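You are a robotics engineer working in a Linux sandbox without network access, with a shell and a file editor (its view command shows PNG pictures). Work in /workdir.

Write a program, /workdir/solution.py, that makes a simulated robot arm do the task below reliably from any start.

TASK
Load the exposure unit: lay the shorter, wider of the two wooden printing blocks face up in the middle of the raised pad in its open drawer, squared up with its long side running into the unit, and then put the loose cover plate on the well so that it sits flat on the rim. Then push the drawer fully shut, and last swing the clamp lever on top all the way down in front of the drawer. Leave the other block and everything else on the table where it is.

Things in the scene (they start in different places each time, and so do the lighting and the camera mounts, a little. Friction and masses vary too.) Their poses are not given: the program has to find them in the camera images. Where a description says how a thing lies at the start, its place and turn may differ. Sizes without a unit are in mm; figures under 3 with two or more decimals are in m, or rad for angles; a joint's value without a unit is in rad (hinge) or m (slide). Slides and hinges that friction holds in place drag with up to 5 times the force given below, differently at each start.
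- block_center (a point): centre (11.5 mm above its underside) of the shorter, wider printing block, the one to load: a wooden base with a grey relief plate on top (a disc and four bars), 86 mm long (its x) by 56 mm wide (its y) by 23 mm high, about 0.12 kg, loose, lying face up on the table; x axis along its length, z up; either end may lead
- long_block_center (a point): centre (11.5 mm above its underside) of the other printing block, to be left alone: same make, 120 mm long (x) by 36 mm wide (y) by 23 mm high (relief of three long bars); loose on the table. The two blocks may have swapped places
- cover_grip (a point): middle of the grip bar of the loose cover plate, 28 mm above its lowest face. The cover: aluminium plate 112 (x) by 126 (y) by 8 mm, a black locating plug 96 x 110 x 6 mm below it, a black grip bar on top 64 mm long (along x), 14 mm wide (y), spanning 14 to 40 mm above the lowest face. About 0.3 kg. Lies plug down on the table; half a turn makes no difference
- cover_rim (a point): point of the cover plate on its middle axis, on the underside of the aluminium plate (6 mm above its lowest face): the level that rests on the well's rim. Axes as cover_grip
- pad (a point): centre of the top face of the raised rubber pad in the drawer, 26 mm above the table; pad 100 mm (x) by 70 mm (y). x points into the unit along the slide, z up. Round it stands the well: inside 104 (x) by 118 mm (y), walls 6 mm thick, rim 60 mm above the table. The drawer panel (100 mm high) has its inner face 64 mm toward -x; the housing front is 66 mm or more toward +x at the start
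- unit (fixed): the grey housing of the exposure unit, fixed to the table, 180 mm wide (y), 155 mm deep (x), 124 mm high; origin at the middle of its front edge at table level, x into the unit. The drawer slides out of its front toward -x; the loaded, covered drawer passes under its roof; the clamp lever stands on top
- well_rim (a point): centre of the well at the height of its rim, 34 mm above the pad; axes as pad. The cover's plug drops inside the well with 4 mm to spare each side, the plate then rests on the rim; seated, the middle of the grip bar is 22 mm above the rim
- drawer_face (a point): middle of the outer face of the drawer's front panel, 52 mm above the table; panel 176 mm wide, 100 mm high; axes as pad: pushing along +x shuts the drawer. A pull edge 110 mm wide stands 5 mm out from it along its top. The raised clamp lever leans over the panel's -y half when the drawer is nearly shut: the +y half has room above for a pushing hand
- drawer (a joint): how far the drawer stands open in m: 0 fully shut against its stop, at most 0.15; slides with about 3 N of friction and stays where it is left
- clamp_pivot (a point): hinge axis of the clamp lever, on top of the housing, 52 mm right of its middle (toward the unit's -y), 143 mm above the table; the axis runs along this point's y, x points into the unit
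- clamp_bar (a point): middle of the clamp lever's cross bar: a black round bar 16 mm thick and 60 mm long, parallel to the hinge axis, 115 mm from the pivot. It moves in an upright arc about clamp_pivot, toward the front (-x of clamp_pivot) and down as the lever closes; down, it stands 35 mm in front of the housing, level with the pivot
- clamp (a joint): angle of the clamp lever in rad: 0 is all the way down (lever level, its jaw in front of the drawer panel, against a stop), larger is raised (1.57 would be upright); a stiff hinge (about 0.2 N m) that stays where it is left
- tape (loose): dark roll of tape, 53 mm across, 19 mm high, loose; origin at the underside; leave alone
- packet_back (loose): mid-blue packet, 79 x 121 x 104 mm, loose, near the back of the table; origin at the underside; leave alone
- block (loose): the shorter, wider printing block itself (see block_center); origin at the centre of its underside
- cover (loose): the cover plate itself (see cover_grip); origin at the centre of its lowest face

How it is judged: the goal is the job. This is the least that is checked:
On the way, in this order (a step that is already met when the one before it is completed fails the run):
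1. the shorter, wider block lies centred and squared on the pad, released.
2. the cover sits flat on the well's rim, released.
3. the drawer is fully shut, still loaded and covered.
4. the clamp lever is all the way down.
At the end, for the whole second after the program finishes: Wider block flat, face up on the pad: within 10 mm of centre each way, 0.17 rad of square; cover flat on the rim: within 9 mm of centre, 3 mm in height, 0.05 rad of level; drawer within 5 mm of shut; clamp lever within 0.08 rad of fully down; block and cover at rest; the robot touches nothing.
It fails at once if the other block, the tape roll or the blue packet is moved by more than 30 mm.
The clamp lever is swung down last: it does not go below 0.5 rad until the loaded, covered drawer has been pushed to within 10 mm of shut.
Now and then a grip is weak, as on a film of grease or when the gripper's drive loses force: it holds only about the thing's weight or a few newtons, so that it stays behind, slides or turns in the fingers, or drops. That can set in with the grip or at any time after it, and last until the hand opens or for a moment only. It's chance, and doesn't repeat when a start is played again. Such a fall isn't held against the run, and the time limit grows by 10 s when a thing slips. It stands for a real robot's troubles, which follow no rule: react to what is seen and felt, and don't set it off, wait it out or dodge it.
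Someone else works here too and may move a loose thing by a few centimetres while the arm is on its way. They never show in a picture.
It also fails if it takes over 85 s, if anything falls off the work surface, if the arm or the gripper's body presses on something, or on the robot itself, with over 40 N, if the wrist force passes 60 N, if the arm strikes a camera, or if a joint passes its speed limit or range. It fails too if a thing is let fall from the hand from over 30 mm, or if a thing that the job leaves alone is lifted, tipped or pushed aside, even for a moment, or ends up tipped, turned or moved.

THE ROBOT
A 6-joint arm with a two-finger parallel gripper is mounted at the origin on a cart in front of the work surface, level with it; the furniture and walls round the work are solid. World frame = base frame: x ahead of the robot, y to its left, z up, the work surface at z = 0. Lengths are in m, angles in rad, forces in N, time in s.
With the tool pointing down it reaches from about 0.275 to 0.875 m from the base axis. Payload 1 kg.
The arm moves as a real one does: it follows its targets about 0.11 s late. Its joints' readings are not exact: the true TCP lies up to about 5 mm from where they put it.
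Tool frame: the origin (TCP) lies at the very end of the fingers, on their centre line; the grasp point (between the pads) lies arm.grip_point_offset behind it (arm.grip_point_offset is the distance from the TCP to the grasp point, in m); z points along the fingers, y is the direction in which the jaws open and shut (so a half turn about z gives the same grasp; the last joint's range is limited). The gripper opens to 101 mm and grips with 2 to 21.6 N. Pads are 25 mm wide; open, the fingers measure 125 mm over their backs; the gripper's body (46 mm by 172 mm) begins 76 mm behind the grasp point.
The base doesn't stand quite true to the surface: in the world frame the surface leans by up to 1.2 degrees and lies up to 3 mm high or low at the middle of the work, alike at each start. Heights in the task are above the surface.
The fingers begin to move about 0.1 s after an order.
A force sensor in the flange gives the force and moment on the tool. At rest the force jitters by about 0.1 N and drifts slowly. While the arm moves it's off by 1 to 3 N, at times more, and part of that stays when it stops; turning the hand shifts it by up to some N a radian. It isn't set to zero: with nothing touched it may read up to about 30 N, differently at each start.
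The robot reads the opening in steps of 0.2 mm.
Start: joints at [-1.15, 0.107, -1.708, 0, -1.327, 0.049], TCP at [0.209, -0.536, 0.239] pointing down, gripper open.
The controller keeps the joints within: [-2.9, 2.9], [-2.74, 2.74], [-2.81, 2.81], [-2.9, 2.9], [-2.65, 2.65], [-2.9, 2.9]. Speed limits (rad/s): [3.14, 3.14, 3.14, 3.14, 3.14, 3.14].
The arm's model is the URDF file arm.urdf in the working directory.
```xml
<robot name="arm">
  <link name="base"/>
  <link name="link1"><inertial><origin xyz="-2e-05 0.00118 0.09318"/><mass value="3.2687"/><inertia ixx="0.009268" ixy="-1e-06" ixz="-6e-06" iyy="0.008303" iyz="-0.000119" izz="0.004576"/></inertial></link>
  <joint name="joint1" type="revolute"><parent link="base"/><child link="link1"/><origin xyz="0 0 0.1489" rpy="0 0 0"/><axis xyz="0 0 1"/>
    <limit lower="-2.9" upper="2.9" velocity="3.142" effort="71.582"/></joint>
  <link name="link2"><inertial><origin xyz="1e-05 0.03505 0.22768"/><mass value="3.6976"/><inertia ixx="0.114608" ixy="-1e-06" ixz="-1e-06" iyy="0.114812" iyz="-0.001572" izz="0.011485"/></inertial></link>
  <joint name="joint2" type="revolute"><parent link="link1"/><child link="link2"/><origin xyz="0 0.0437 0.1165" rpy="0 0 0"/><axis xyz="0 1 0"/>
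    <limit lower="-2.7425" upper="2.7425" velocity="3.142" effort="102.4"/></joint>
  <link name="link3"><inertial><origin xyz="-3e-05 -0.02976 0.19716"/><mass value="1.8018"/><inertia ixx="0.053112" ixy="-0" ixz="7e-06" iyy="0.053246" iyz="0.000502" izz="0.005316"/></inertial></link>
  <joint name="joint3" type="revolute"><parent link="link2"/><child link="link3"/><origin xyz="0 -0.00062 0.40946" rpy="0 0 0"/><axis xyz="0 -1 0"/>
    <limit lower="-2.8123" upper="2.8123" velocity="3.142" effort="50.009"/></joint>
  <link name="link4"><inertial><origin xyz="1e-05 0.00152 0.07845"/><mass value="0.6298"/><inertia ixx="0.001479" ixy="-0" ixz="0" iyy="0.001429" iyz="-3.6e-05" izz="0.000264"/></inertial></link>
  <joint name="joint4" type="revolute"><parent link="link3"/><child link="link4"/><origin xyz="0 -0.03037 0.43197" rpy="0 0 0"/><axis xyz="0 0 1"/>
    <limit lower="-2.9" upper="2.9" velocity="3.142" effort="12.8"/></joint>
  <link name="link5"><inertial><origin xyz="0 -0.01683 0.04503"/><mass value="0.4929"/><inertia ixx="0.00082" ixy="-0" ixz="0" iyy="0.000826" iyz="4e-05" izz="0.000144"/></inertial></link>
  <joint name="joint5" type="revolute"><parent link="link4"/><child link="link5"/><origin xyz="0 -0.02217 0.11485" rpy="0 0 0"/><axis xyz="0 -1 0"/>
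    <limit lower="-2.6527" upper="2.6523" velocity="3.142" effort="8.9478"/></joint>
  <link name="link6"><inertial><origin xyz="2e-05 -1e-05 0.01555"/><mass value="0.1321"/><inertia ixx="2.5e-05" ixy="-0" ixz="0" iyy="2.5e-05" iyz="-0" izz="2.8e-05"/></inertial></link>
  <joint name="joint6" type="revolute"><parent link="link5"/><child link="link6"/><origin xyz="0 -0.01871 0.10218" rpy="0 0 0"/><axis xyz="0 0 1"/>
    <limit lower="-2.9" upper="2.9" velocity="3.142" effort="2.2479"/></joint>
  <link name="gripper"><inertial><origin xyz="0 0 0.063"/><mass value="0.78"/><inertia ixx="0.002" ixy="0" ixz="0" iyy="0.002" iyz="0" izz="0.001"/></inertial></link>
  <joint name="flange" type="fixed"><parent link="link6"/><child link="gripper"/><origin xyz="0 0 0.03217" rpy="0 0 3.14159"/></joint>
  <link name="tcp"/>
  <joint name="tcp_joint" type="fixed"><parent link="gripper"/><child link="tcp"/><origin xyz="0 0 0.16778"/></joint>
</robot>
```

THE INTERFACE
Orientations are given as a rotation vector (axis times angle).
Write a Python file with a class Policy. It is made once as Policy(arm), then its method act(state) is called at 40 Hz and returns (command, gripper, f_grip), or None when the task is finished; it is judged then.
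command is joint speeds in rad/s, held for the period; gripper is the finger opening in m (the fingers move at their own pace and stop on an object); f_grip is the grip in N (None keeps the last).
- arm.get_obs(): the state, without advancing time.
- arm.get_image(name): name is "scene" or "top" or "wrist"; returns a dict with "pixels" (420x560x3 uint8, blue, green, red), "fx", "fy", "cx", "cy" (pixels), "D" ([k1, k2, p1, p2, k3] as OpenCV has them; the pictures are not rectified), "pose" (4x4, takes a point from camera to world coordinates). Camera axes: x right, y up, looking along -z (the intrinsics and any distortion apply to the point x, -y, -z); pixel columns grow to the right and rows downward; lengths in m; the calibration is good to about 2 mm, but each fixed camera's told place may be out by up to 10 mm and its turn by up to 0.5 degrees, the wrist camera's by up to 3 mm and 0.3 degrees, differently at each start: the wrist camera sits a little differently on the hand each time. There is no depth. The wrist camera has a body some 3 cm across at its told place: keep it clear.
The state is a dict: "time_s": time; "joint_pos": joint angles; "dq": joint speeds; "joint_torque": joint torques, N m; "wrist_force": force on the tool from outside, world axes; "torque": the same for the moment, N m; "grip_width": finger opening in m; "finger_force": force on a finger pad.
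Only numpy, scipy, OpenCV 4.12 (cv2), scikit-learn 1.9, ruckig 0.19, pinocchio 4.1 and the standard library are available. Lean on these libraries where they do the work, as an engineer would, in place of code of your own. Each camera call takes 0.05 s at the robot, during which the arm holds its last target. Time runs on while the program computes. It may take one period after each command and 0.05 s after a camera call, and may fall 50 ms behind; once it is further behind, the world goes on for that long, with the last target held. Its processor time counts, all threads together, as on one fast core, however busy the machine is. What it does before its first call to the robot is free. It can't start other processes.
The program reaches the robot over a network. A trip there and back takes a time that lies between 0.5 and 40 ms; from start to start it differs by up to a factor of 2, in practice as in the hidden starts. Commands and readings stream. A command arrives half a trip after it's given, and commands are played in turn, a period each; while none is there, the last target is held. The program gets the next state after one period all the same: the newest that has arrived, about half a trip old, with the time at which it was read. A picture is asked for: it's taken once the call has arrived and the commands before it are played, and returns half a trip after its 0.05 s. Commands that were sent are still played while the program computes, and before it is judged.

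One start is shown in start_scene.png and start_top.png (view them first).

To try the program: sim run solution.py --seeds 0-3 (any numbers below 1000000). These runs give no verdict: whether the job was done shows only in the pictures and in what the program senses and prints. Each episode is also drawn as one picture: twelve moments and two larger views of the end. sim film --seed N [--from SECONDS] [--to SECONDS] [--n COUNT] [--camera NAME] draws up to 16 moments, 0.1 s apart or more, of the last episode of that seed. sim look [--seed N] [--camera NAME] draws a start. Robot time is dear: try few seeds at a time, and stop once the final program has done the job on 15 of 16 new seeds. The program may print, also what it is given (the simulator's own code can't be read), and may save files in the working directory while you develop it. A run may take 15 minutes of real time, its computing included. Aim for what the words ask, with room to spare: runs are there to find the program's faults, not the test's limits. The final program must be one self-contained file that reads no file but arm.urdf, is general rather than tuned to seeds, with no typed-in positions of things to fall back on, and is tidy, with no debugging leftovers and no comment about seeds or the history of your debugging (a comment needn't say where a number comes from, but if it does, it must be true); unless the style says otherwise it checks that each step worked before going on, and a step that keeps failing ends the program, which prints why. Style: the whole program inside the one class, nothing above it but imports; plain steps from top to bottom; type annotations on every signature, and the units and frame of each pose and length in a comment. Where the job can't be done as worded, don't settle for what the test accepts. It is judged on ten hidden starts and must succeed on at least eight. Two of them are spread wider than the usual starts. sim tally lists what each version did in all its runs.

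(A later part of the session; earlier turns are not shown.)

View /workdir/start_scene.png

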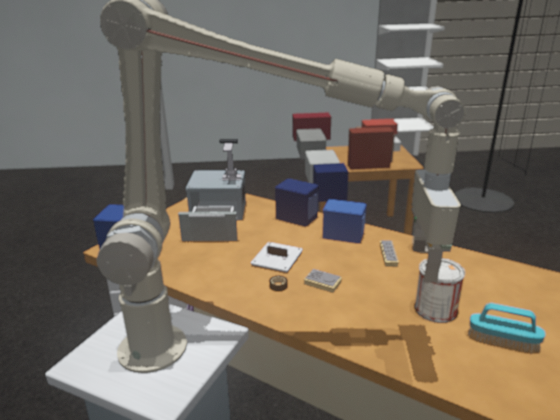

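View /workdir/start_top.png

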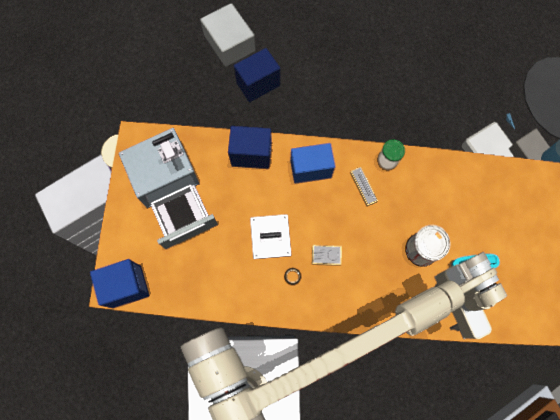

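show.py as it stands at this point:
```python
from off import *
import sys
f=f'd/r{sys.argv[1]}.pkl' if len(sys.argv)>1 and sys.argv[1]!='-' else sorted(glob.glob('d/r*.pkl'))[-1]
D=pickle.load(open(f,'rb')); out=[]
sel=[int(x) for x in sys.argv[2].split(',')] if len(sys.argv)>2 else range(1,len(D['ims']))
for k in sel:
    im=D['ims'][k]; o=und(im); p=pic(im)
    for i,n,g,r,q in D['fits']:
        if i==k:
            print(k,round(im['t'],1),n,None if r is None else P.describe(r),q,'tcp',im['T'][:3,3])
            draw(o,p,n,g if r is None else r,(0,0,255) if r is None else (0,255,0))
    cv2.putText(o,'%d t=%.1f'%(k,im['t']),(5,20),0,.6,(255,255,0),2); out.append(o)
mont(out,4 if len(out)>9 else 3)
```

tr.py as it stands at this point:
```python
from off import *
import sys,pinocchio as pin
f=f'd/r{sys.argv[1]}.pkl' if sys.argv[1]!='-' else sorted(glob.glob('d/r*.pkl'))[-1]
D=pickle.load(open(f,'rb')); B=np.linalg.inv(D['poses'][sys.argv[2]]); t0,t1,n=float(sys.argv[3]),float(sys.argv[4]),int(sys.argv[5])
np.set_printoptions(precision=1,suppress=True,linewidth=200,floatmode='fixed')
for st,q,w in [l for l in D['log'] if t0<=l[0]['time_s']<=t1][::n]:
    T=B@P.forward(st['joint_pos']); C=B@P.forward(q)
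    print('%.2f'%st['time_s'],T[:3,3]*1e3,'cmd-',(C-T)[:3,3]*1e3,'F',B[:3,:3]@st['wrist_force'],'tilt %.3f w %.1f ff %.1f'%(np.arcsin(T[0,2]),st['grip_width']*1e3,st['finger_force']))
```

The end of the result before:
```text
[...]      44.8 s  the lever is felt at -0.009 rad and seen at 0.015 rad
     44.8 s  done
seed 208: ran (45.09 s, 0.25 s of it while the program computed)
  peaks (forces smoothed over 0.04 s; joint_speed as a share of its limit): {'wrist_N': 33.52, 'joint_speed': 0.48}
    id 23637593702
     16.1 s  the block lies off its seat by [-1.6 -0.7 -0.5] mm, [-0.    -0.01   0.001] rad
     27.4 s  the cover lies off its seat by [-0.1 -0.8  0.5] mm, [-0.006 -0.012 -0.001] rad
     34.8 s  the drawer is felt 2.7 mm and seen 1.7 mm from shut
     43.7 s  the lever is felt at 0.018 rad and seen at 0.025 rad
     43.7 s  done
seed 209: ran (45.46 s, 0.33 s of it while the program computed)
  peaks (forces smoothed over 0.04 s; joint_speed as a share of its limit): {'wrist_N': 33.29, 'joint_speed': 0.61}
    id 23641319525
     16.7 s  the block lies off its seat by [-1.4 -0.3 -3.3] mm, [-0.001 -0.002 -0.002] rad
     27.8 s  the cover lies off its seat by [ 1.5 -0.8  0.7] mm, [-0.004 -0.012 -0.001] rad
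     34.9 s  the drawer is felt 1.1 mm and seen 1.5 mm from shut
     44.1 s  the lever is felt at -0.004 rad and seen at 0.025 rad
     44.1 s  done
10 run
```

```bash
cd /workdir; cat > inj.txt <<'E'

_Q = Policy
class Policy(_Q):
    PLAN = __PLAN__
    cur=None; t0=None; until=0
    def pick(s,name,grasp):
        s.cur=name; s.t0=None
        return (yield from super().pick(name,grasp))
    def act(s,st):
        r=super().act(st); t=st['time_s']
        if r is None: return r
        if s.cur and s.t0 is None and s.opening==0 and s.is_holding(s.cur) and st['finger_force']>10: s.t0=t
        if s.t0 and s.PLAN.get(s.cur) and s.opening==0:
            kind,val,mode,dur=s.PLAN[s.cur][0]
            d=np.linalg.norm((s.tcp()-s.poses['drawer'])[:2,3])
            if (kind=='t' and t-s.t0>val) or (kind=='d' and d<val):
                s.PLAN[s.cur].pop(0); s.until=t+dur; s.mode=mode; s.w=s.WIDTH[s.cur]+.002; s.report('INJECT '+mode)
        if t<s.until and s.opening==0: return (r[0],s.w,r[2]) if s.mode=='open' else (r[0],r[1],2.0)
        return r
E
cat > inj.sh <<'E'
cat solution.py devtail.txt inj.txt | sed "s/__PLAN__/$2/" > inj$1.py; sim run inj$1.py --seeds $1 > log$1
E
sh inj.sh 200 "{'block':[('t',.1,'open',1.),('d',.3,'open',.4)],'cover':[('t',2.0,'weak',4)]}" &
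sh inj.sh 201 "{'block':[('d',.004,'open',.4)],'cover':[('d',.15,'open',.5)]}" &
sh inj.sh 202 "{'block':[('d',.1,'open',.4)],'cover':[('d',.01,'open',.5)]}" & wait; cat log200 log201 log202 | cut -c1-250
```

```text
seed 200: ran (38.25 s, 0.65 s of it while the program computed)
  peaks (forces smoothed over 0.04 s; joint_speed as a share of its limit): {'wrist_N': 8.81, 'joint_speed': 0.51}
  printed:
    id 23781870167
      9.2 s  INJECT open
     10.0 s  block in hand [  4.2   0.3 -17.3] mm, [0.    0.151 0.004] rad
     10.0 s  the grip on the block is no good
     13.6 s  the block lies off its seat by [-140.  -437.8  -27. ] mm, [ 0.01   0.023 -0.916] rad
     16.9 s  block in hand [ 0.9  0.8 -1.3] mm, [ 0.008 -0.012 -0.004] rad
     18.3 s  INJECT open
     19.4 s  the block has turned in the fingers
     19.4 s  the block has dropped
     19.4 s  searching for the block
     22.8 s  the block lies off its seat by [  17.4 -119.9    2.6] mm, [ 0.003 -0.014  0.505] rad
     25.7 s  the grip on the block is no good
     27.5 s  the block lies off its seat by [  17.4 -119.9    2.4] mm, [ 0.001 -0.008  0.505] rad
     30.4 s  the grip on the block is no good
     32.2 s  the block lies off its seat by [  17.4 -119.9    2.2] mm, [ 0.002 -0.012  0.505] rad
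     35.1 s  the grip on the block is no good
     36.9 s  the block lies off its seat by [  17.3 -119.9    2.1] mm, [ 0.003 -0.011  0.504] rad
     36.9 s  giving up: the block is not in its place after 5 tries
seed 200 drawn, picture: /workdir/pics/film_32_200.png
1 run
seed 201: ran (66.59 s, 1.04 s of it while the program computed)
  peaks (forces smoothed over 0.04 s; joint_speed as a share of its limit): {'wrist_N': 32.1, 'joint_speed': 0.55}
  printed:
    id 23781847648
     10.3 s  the grip on the block is no good
     12.4 s  the block lies off its seat by [-286.2 -458.8  -28.7] mm, [ 0.003  0.008 -0.777] rad
     15.8 s  block in hand [ 0.9  0.5 -0.8] mm, [ 0.002 -0.001  0.   ] rad
     18.3 s  INJECT open
     18.8 s  the block has turned in the fingers
     18.9 s  the block has dropped
     18.9 s  searching for the block
     20.9 s  the block lies off its seat by [ 0.5  6.4 -0.2] mm, [ 0.001  0.004 -0.045] rad
     24.2 s  block in hand [1.2 0.5 0. ] mm, [-0.003 -0.009 -0.001] rad
     25.4 s  block in hand [-0.5 -0.   0. ] mm, [-0.002  0.009 -0.   ] rad
     27.8 s  set down at [ 0.3 -0.  -0.4] mm, [-0.  0.  0.] rad
     29.3 s  the block lies off its seat by [-1.2 -0.9  0.1] mm, [-0.001  0.002 -0.003] rad
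     34.4 s  cover in hand [ 2.1  0.3 -4.1] mm, [-0.003 -0.007 -0.002] rad
     35.8 s  INJECT open
     36.5 s  the cover has turned in the fingers
     36.5 s  the cover has dropped
     36.5 s  searching for the cover
     38.8 s  searching for the cover
     40.9 s  the cover lies off its seat by [ -3.4 -27.6   4.4] mm, [-0.058 -0.013  0.007] rad
     44.4 s  cover in hand [1.2 0.2 0.2] mm, [ 0.048 -0.005 -0.002] rad
     45.4 s  cover in hand [0.1 0.1 0.1] mm, [ 0.002 -0.002 -0.002] rad
     47.6 s  set down at [ 2.3  0.2 -1.4] mm, [-0.001  0.006 -0.001] rad
     49.3 s  the cover lies off its seat by [ 1.2 -1.3  1. ] mm, [-0.007 -0.01   0.001] rad
     56.6 s  the drawer is felt 0.7 mm and seen 1.5 mm from shut
     56.6 s  the lever stands at 1.320 rad
     65.2 s  the lever is felt at 0.026 rad and seen at 0.030 rad
     65.2 s  done
seed 201 drawn, picture: /workdir/pics/film_30_201.png
1 run
seed 202: ran (59.86 s, 0.56 s of it while the program computed)
  peaks (forces smoothed over 0.04 s; joint_speed as a share of its limit): {'wrist_N': 32.47, 'joint_speed': 0.59}
  printed:
    id 23781870337
     11.2 s  block in hand [ 0.1  1.4 -1.1] mm, [0.003 0.004 0.001] rad
     13.3 s  INJECT open
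     14.1 s  the block has turned in the fingers
     14.1 s  the block has dropped
     14.1 s  searching for the block
     16.4 s  the block lies off its seat by [ 3.6  4.9 -0.2] mm, [ 0.    -0.001 -0.254] rad
     19.7 s  block in hand [ 1.   1.3 -0.3] mm, [-0.001 -0.003  0.001] rad
     20.8 s  block in hand [-0.2  0.   0.1] mm, [-0.     0.007  0.   ] rad
     23.2 s  set down at [-0.5 -0.1 -0.3] mm, [ 0.    -0.002  0.   ] rad
     24.7 s  the block lies off its seat by [-1.5  0.2  0. ] mm, [-0.    -0.004 -0.002] rad
     29.7 s  cover in hand [ 0.1  1.3 -0.1] mm, [-0.002 -0.001  0.001] rad
     31.3 s  INJECT open
     31.7 s  the cover has turned in the fingers
     32.1 s  the cover has dropped
     32.1 s  searching for the cover
     34.2 s  the cover lies off its seat by [5.9 0.  3.5] mm, [-0.005 -0.065 -0.031] rad
     37.7 s  cover in hand [1.  1.3 0.4] mm, [ 0.003 -0.005  0.001] rad
     38.7 s  cover in hand [-0.1 -0.  -0. ] mm, [-0.002  0.     0.001] rad
     40.9 s  set down at [ 0.9  0.5 -1.4] mm, [-0.001  0.004  0.   ] rad
     42.6 s  the cover lies off its seat by [-0.1 -1.2  0.6] mm, [-0.006 -0.01  -0.001] rad
     50.0 s  the drawer is felt -1.2 mm and seen 1.8 mm from shut
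     50.0 s  the lever stands at 1.290 rad
     58.5 s  the lever is felt at 0.037 rad and seen at 0.025 rad
     58.5 s  done
seed 202 drawn, picture: /workdir/pics/film_31_202.png
1 run
```

```bash
cd /workdir; python show.py 23781870167 | cut -c1-130 | grep -v drawer; cp m.png m2.png; python tr.py 23781847648 drawer 7.6 10.5 5;  python tr.py 23781847648 drawer 32.5 34.6 5; python show.py 23781847648 | cut -c1-130 | grep -v drawer | uniq | head -60
```

View /workdir/m2.png

View /workdir/m.png

```text
4 6.6 block [ 572.4 -332.    -1.2] mm, [ 0.002  0.015 -0.476] rad 0.91 tcp [ 0.5723 -0.34    0.1449]
5 10.0 block [ 576.  -333.5    1. ] mm, [ 0.039  0.163 -0.471] rad 0.8 tcp [ 0.5723 -0.3319  0.0263]
6 12.8 block [ 583.1 -316.8   -1.4] mm, [ 0.001  0.018 -0.484] rad 0.92 tcp [ 0.572  -0.3329  0.1413]
7 13.6 block [ 583.  -316.8   -1.3] mm, [ 0.004  0.024 -0.484] rad 0.92 tcp [ 0.5827 -0.3174  0.1415]
8 16.9 block [ 584.5 -316.7   17.6] mm, [ 0.009  0.01  -0.489] rad 1.0 tcp [ 0.5833 -0.317   0.0269]
10 20.4 block None 0.48 tcp [0.5257 0.139  0.2368]
10 20.4 block None 0.19 tcp [0.5257 0.139  0.2368]
10 20.4 block None 0.19 tcp [0.5257 0.139  0.2368]
10 20.4 block None 0.5 tcp [0.5257 0.139  0.2368]
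10 20.4 block None 0.59 tcp [0.5257 0.139  0.2368]
10 20.4 block None 0.5 tcp [0.5257 0.139  0.2368]
10 20.4 block None 0.0 tcp [0.5257 0.139  0.2368]
10 20.4 block None 0.5 tcp [0.5257 0.139  0.2368]
10 20.4 block None 0.17 tcp [0.5257 0.139  0.2368]
10 20.4 block None 0.55 tcp [0.5257 0.139  0.2368]
10 20.4 block None 0.19 tcp [0.5257 0.139  0.2368]
10 20.4 block None 0.52 tcp [0.5257 0.139  0.2368]
10 20.4 block None 0.0 tcp [0.5257 0.139  0.2368]
10 20.4 block None 0.58 tcp [0.5257 0.139  0.2368]
10 20.4 block None 0.52 tcp [0.5257 0.139  0.2368]
10 20.4 block [590.3  46.2  38.8] mm, [ 0.007 -0.028  0.944] rad 0.97 tcp [0.5257 0.139  0.2368]
11 22.1 block None 0.0 tcp [0.5904 0.0471 0.1824]
11 22.1 block [592.5  38.7  29.9] mm, [ 0.004 -0.009  0.936] rad 0.98 tcp [0.5904 0.0471 0.1824]
12 22.8 block [592.7  37.8  28.3] mm, [ 0.006 -0.014  0.937] rad 1.0 tcp [0.592  0.039  0.1727]
13 27.5 block [592.7  37.7  28.1] mm, [ 0.003 -0.008  0.938] rad 1.0 tcp [0.5918 0.0374 0.1677]
14 32.2 block [592.7  37.7  27.9] mm, [ 0.005 -0.012  0.937] rad 1.0 tcp [0.5918 0.0377 0.1675]
15 36.9 block [592.7  37.7  27.8] mm, [ 0.005 -0.01   0.936] rad 1.0 tcp [0.5918 0.0376 0.1673]
7.60 [-285.9 -456.7  108.6] cmd- [  0.4  -0.9 -21.9] F [1.2 3.8 1.7] tilt -0.001 w 73.9 ff 0.0
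7.72 [-285.0 -458.4  101.5] cmd- [ -0.5   0.8 -24.8] F [2.0 5.2 1.1] tilt 0.001 w 73.9 ff 0.0
7.85 [-285.2 -457.6   90.9] cmd- [ -0.2   0.1 -24.2] F [0.3 5.2 0.8] tilt 0.000 w 73.9 ff 0.0
7.97 [-285.4 -457.4   80.5] cmd- [ -0.1  -0.1 -23.9] F [0.4 5.0 1.6] tilt -0.000 w 73.9 ff 0.0
8.10 [-285.3 -457.6   70.7] cmd- [ -0.2   0.0 -24.0] F [1.8 5.0 1.4] tilt 0.000 w 73.9 ff 0.0
8.22 [-285.2 -457.7   60.7] cmd- [ -0.3   0.1 -24.0] F [1.3 3.3 2.1] tilt 0.000 w 73.9 ff 0.0
8.35 [-285.2 -457.6   50.7] cmd- [ -0.3   0.1 -24.0] F [2.1 4.5 1.9] tilt 0.000 w 73.9 ff 0.0
8.47 [-285.3 -457.7   40.7] cmd- [ -0.1   0.1 -24.0] F [1.1 3.9 1.8] tilt 0.000 w 73.9 ff 0.0
8.60 [-285.4 -457.7   30.7] cmd- [ -0.0   0.1 -23.8] F [2.1 4.2 1.9] tilt 0.000 w 73.9 ff 0.0
8.72 [-285.5 -457.7   20.7] cmd- [  0.0   0.1 -14.6] F [1.1 5.1 2.1] tilt 0.000 w 73.9 ff 0.0
8.85 [-285.8 -457.1   12.1] cmd- [ 0.3 -0.4 -6.1] F [1.3 4.5 1.8] tilt -0.001 w 73.9 ff 0.0
8.97 [-285.7 -457.4    7.9] cmd- [ 0.2 -0.2 -1.9] F [1.9 4.1 1.5] tilt -0.000 w 73.9 ff 0.0
9.10 [-285.4 -457.9    7.3] cmd- [-0.1  0.3 -1.3] F [2.2 4.5 1.0] tilt 0.000 w 73.9 ff 0.0
9.22 [-285.3 -458.1    7.2] cmd- [-0.2  0.5 -1.1] F [1.5 4.4 1.0] tilt 0.001 w 73.5 ff 0.0
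9.35 [-285.4 -457.9    6.6] cmd- [-0.1  0.3 -0.5] F [2.0 4.7 2.0] tilt 0.000 w 59.7 ff 0.0
9.47 [-285.4 -457.7    6.5] cmd- [-0.1  0.2 -0.2] F [2.4 4.9 2.4] tilt 0.000 w 55.9 ff 21.6
9.60 [-285.4 -457.8    6.5] cmd- [-0.1  0.2 12.5] F [2.2 4.8 2.7] tilt 0.000 w 55.9 ff 12.1
9.72 [-286.2 -456.8    6.7] cmd- [ 0.7 -0.8 19.3] F [ 1.2  4.2 -0.4] tilt -0.002 w 55.9 ff 2.9
9.85 [-286.4 -456.2   13.4] cmd- [ 0.9 -1.4 12.6] F [2.0 3.6 1.4] tilt -0.002 w 55.9 ff 2.9
9.97 [-285.7 -457.3   22.3] cmd- [ 0.2 -0.2  3.7] F [1.0 4.0 1.9] tilt -0.001 w 38.4 ff 0.0
10.10 [-284.9 -458.8   26.7] cmd- [-0.6  1.2 -0.7] F [2.8 4.0 1.3] tilt 0.001 w 6.0 ff 0.0
10.22 [-285.5 -457.5   25.8] cmd- [ 0.0 -0.1  0.2] F [1.6 4.8 1.3] tilt -0.000 w 0.4 ff 0.0
10.41 [-285.2 -457.8   26.2] cmd- [-0.2  0.2 -0.1] F [1.5 4.7 1.5] tilt 0.000 w 0.4 ff 0.0
32.50 [-209.3 -219.9   48.6] cmd- [ -0.1   0.1 -24.0] F [1.6 2.6 1.9] tilt 0.000 w 50.0 ff 0.0
32.62 [-209.3 -219.9   38.6] cmd- [ -0.1   0.1 -20.6] F [0.9 3.5 1.9] tilt 0.000 w 50.0 ff 0.0
32.75 [-209.5 -219.8   28.8] cmd- [  0.1  -0.1 -10.9] F [0.9 3.5 0.8] tilt -0.000 w 50.0 ff 0.0
32.88 [-209.8 -219.5   22.0] cmd- [ 0.4 -0.3 -4.0] F [0.8 5.1 1.1] tilt -0.001 w 50.0 ff 0.0
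33.00 [-209.5 -219.8   19.3] cmd- [ 0.0 -0.0 -1.3] F [1.3 3.3 0.7] tilt -0.000 w 50.0 ff 0.0
33.12 [-209.0 -220.2   19.1] cmd- [-0.5  0.4 -1.2] F [0.6 4.3 1.7] tilt 0.001 w 50.0 ff 0.0
33.25 [-209.1 -220.1   18.7] cmd- [-0.3  0.3 -0.7] F [1.2 4.5 1.3] tilt 0.001 w 45.1 ff 0.0
33.38 [-209.4 -219.8   18.2] cmd- [-0.0  0.0 -0.2] F [0.8 4.1 1.5] tilt 0.000 w 28.6 ff 0.0
33.50 [-209.5 -219.6   18.0] cmd- [ 0.1 -0.2  0.0] F [0.9 3.9 1.9] tilt -0.000 w 14.0 ff 21.6
33.62 [-209.5 -219.6   18.0] cmd- [ 0.1 -0.2  3.9] F [0.4 4.5 2.4] tilt -0.000 w 14.0 ff 21.6
33.75 [-209.5 -219.6   18.0] cmd- [ 0.1 -0.2 18.4] F [1.2 4.3 1.1] tilt -0.000 w 14.0 ff 19.0
33.88 [-211.9 -218.0   20.4] cmd- [ 2.4 -1.8 17.5] F [ 1.6  3.3 -0.6] tilt -0.005 w 14.0 ff 18.8
34.00 [-211.4 -218.2   28.2] cmd- [ 2.0 -1.6  9.8] F [ 1.0  3.9 -1.2] tilt -0.004 w 14.0 ff 21.6
34.12 [-208.6 -220.5   36.7] cmd- [-0.8  0.7  1.3] F [ 1.5  3.9 -1.0] tilt 0.002 w 14.0 ff 21.6
34.25 [-207.8 -221.1   39.0] cmd- [-1.6  1.3 -1.0] F [ 2.2  3.4 -1.1] tilt 0.003 w 14.0 ff 21.6
34.38 [-209.0 -220.2   38.4] cmd- [-0.4  0.4 -0.4] F [ 0.8  4.6 -1.3] tilt 0.000 w 14.0 ff 21.6
34.57 [-209.0 -220.2   38.4] cmd- [-0.5  0.4 12.3] F [ 1.3  3.2 -1.2] tilt 0.000 w 14.0 ff 21.6
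4 6.9 block [ 470.4 -337.8   -2.5] mm, [ 0.002  0.007 -0.265] rad 1.0 tcp [ 0.4727 -0.3281  0.1443]
6 12.4 block [ 469.8 -339.3   -2.9] mm, [ 0.001  0.008 -0.271] rad 1.0 tcp [ 0.4698 -0.3378  0.1397]
7 15.8 block [ 471.  -339.1   16.6] mm, [ 0.003  0.006 -0.271] rad 1.0 tcp [ 0.4701 -0.3394  0.0254]
8 18.8 block None 0.55 tcp [0.4999 0.2008 0.1659]
8 18.8 block None 0.36 tcp [0.4999 0.2008 0.1659]
9 19.8 block [546.2 169.4 -13. ] mm, [-0.     0.001  0.499] rad 0.67 tcp [0.4972 0.1878 0.2376]
9 19.8 block [512.3 152.4  -5.3] mm, [-0.001  0.004  0.48 ] rad 0.64 tcp [0.4972 0.1878 0.2376]
9 19.8 block None 0.25 tcp [0.4972 0.1878 0.2376]
9 19.8 block None 0.5 tcp [0.4972 0.1878 0.2376]
9 19.8 block None 0.2 tcp [0.4972 0.1878 0.2376]
9 19.8 block None 0.45 tcp [0.4972 0.1878 0.2376]
9 19.8 block None 0.48 tcp [0.4972 0.1878 0.2376]
9 19.8 block [495.5 205.9  25.4] mm, [-0.001  0.005  0.459] rad 1.0 tcp [0.4972 0.1878 0.2376]
10 20.9 block [495.6 206.6  25.5] mm, [-0.     0.004  0.459] rad 1.0 tcp [0.496  0.2061 0.1704]
11 24.2 block [497.1 207.7  46.1] mm, [-0.002 -0.007  0.458] rad 0.81 tcp [0.4962 0.2067 0.054 ]
11 24.2 block None 0.0 tcp [0.4962 0.2067 0.054 ]
12 25.4 block [497.8 201.1 154.3] mm, [-0.007  0.006  0.503] rad 1.0 tcp [0.4974 0.2004 0.1622]
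13 29.3 block [497.6 199.4  25.5] mm, [-0.001  0.002  0.503] rad 1.0 tcp [0.4988 0.2012 0.1677]
14 30.9 cover [421.6 -93.   -2.6] mm, [-0.    -0.007  0.24 ] rad 1.0 tcp [ 0.424  -0.0827  0.154 ]
15 34.4 cover [424.6 -92.4  13.9] mm, [-0.003 -0.016  0.238] rad 1.0 tcp [ 0.4226 -0.0932  0.038 ]
16 36.5 cover None 0.0 tcp [0.4983 0.1982 0.1646]
17 37.5 cover [503.1 225.1  48.5] mm, [ 0.663 -0.145  0.439] rad 0.75 tcp [0.4972 0.1994 0.2375]
17 37.5 cover None 0.0 tcp [0.4972 0.1994 0.2375]
17 37.5 cover [495.7 221.3  85.6] mm, [ 0.49   0.519 -1.024] rad 0.75 tcp [0.4972 0.1994 0.2375]
17 37.5 cover None 0.0 tcp [0.4972 0.1994 0.2375]
17 37.5 cover [530.2 175.6 101.6] mm, [-0.901 -0.263 -0.991] rad 0.75 tcp [0.4972 0.1994 0.2375]
17 37.5 cover None 0.0 tcp [0.4972 0.1994 0.2375]
17 37.5 cover [499.7 221.8  97. ] mm, [ 0.557  0.427 -1.05 ] rad 0.75 tcp [0.4972 0.1994 0.2375]
17 37.5 cover None 0.0 tcp [0.4972 0.1994 0.2375]
17 37.5 cover [508.6 174.6  58. ] mm, [-0.056 -0.021  0.51 ] rad 0.75 tcp [0.4972 0.1994 0.2375]
17 37.5 cover None 0.0 tcp [0.4972 0.1994 0.2375]
18 38.8 cover None 0.0 tcp [0.5029 0.2249 0.2036]
19 39.7 cover None 0.0 tcp [0.5031 0.2252 0.2391]
19 39.7 cover [494.9 209.4 -23.7] mm, [ 0.116 -0.429 -1.078] rad 0.75 tcp [0.5031 0.2252 0.2391]
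19 39.7 cover None 0.0 tcp [0.5031 0.2252 0.2391]
19 39.7 cover [508.4 174.6  58.8] mm, [-0.066 -0.026  0.511] rad 1.0 tcp [0.5031 0.2252 0.2391]
20 40.9 cover None 0.0 tcp [0.5086 0.1752 0.2144]
20 40.9 cover [508.6 174.9  57.9] mm, [-0.053 -0.027  0.513] rad 1.0 tcp [0.5086 0.1752 0.2144]
21 44.4 cover [510.  176.1  78.8] mm, [-0.005 -0.02   0.512] rad 1.0 tcp [0.509  0.1753 0.0986]
22 45.4 cover [498.7 200.6 142.3] mm, [-0.003 -0.018  0.502] rad 1.0 tcp [0.4977 0.1997 0.162 ]
23 49.3 cover [499.9 200.2  54.4] mm, [-0.005 -0.012  0.507] rad 1.0 tcp [0.4995 0.2015 0.2078]
```

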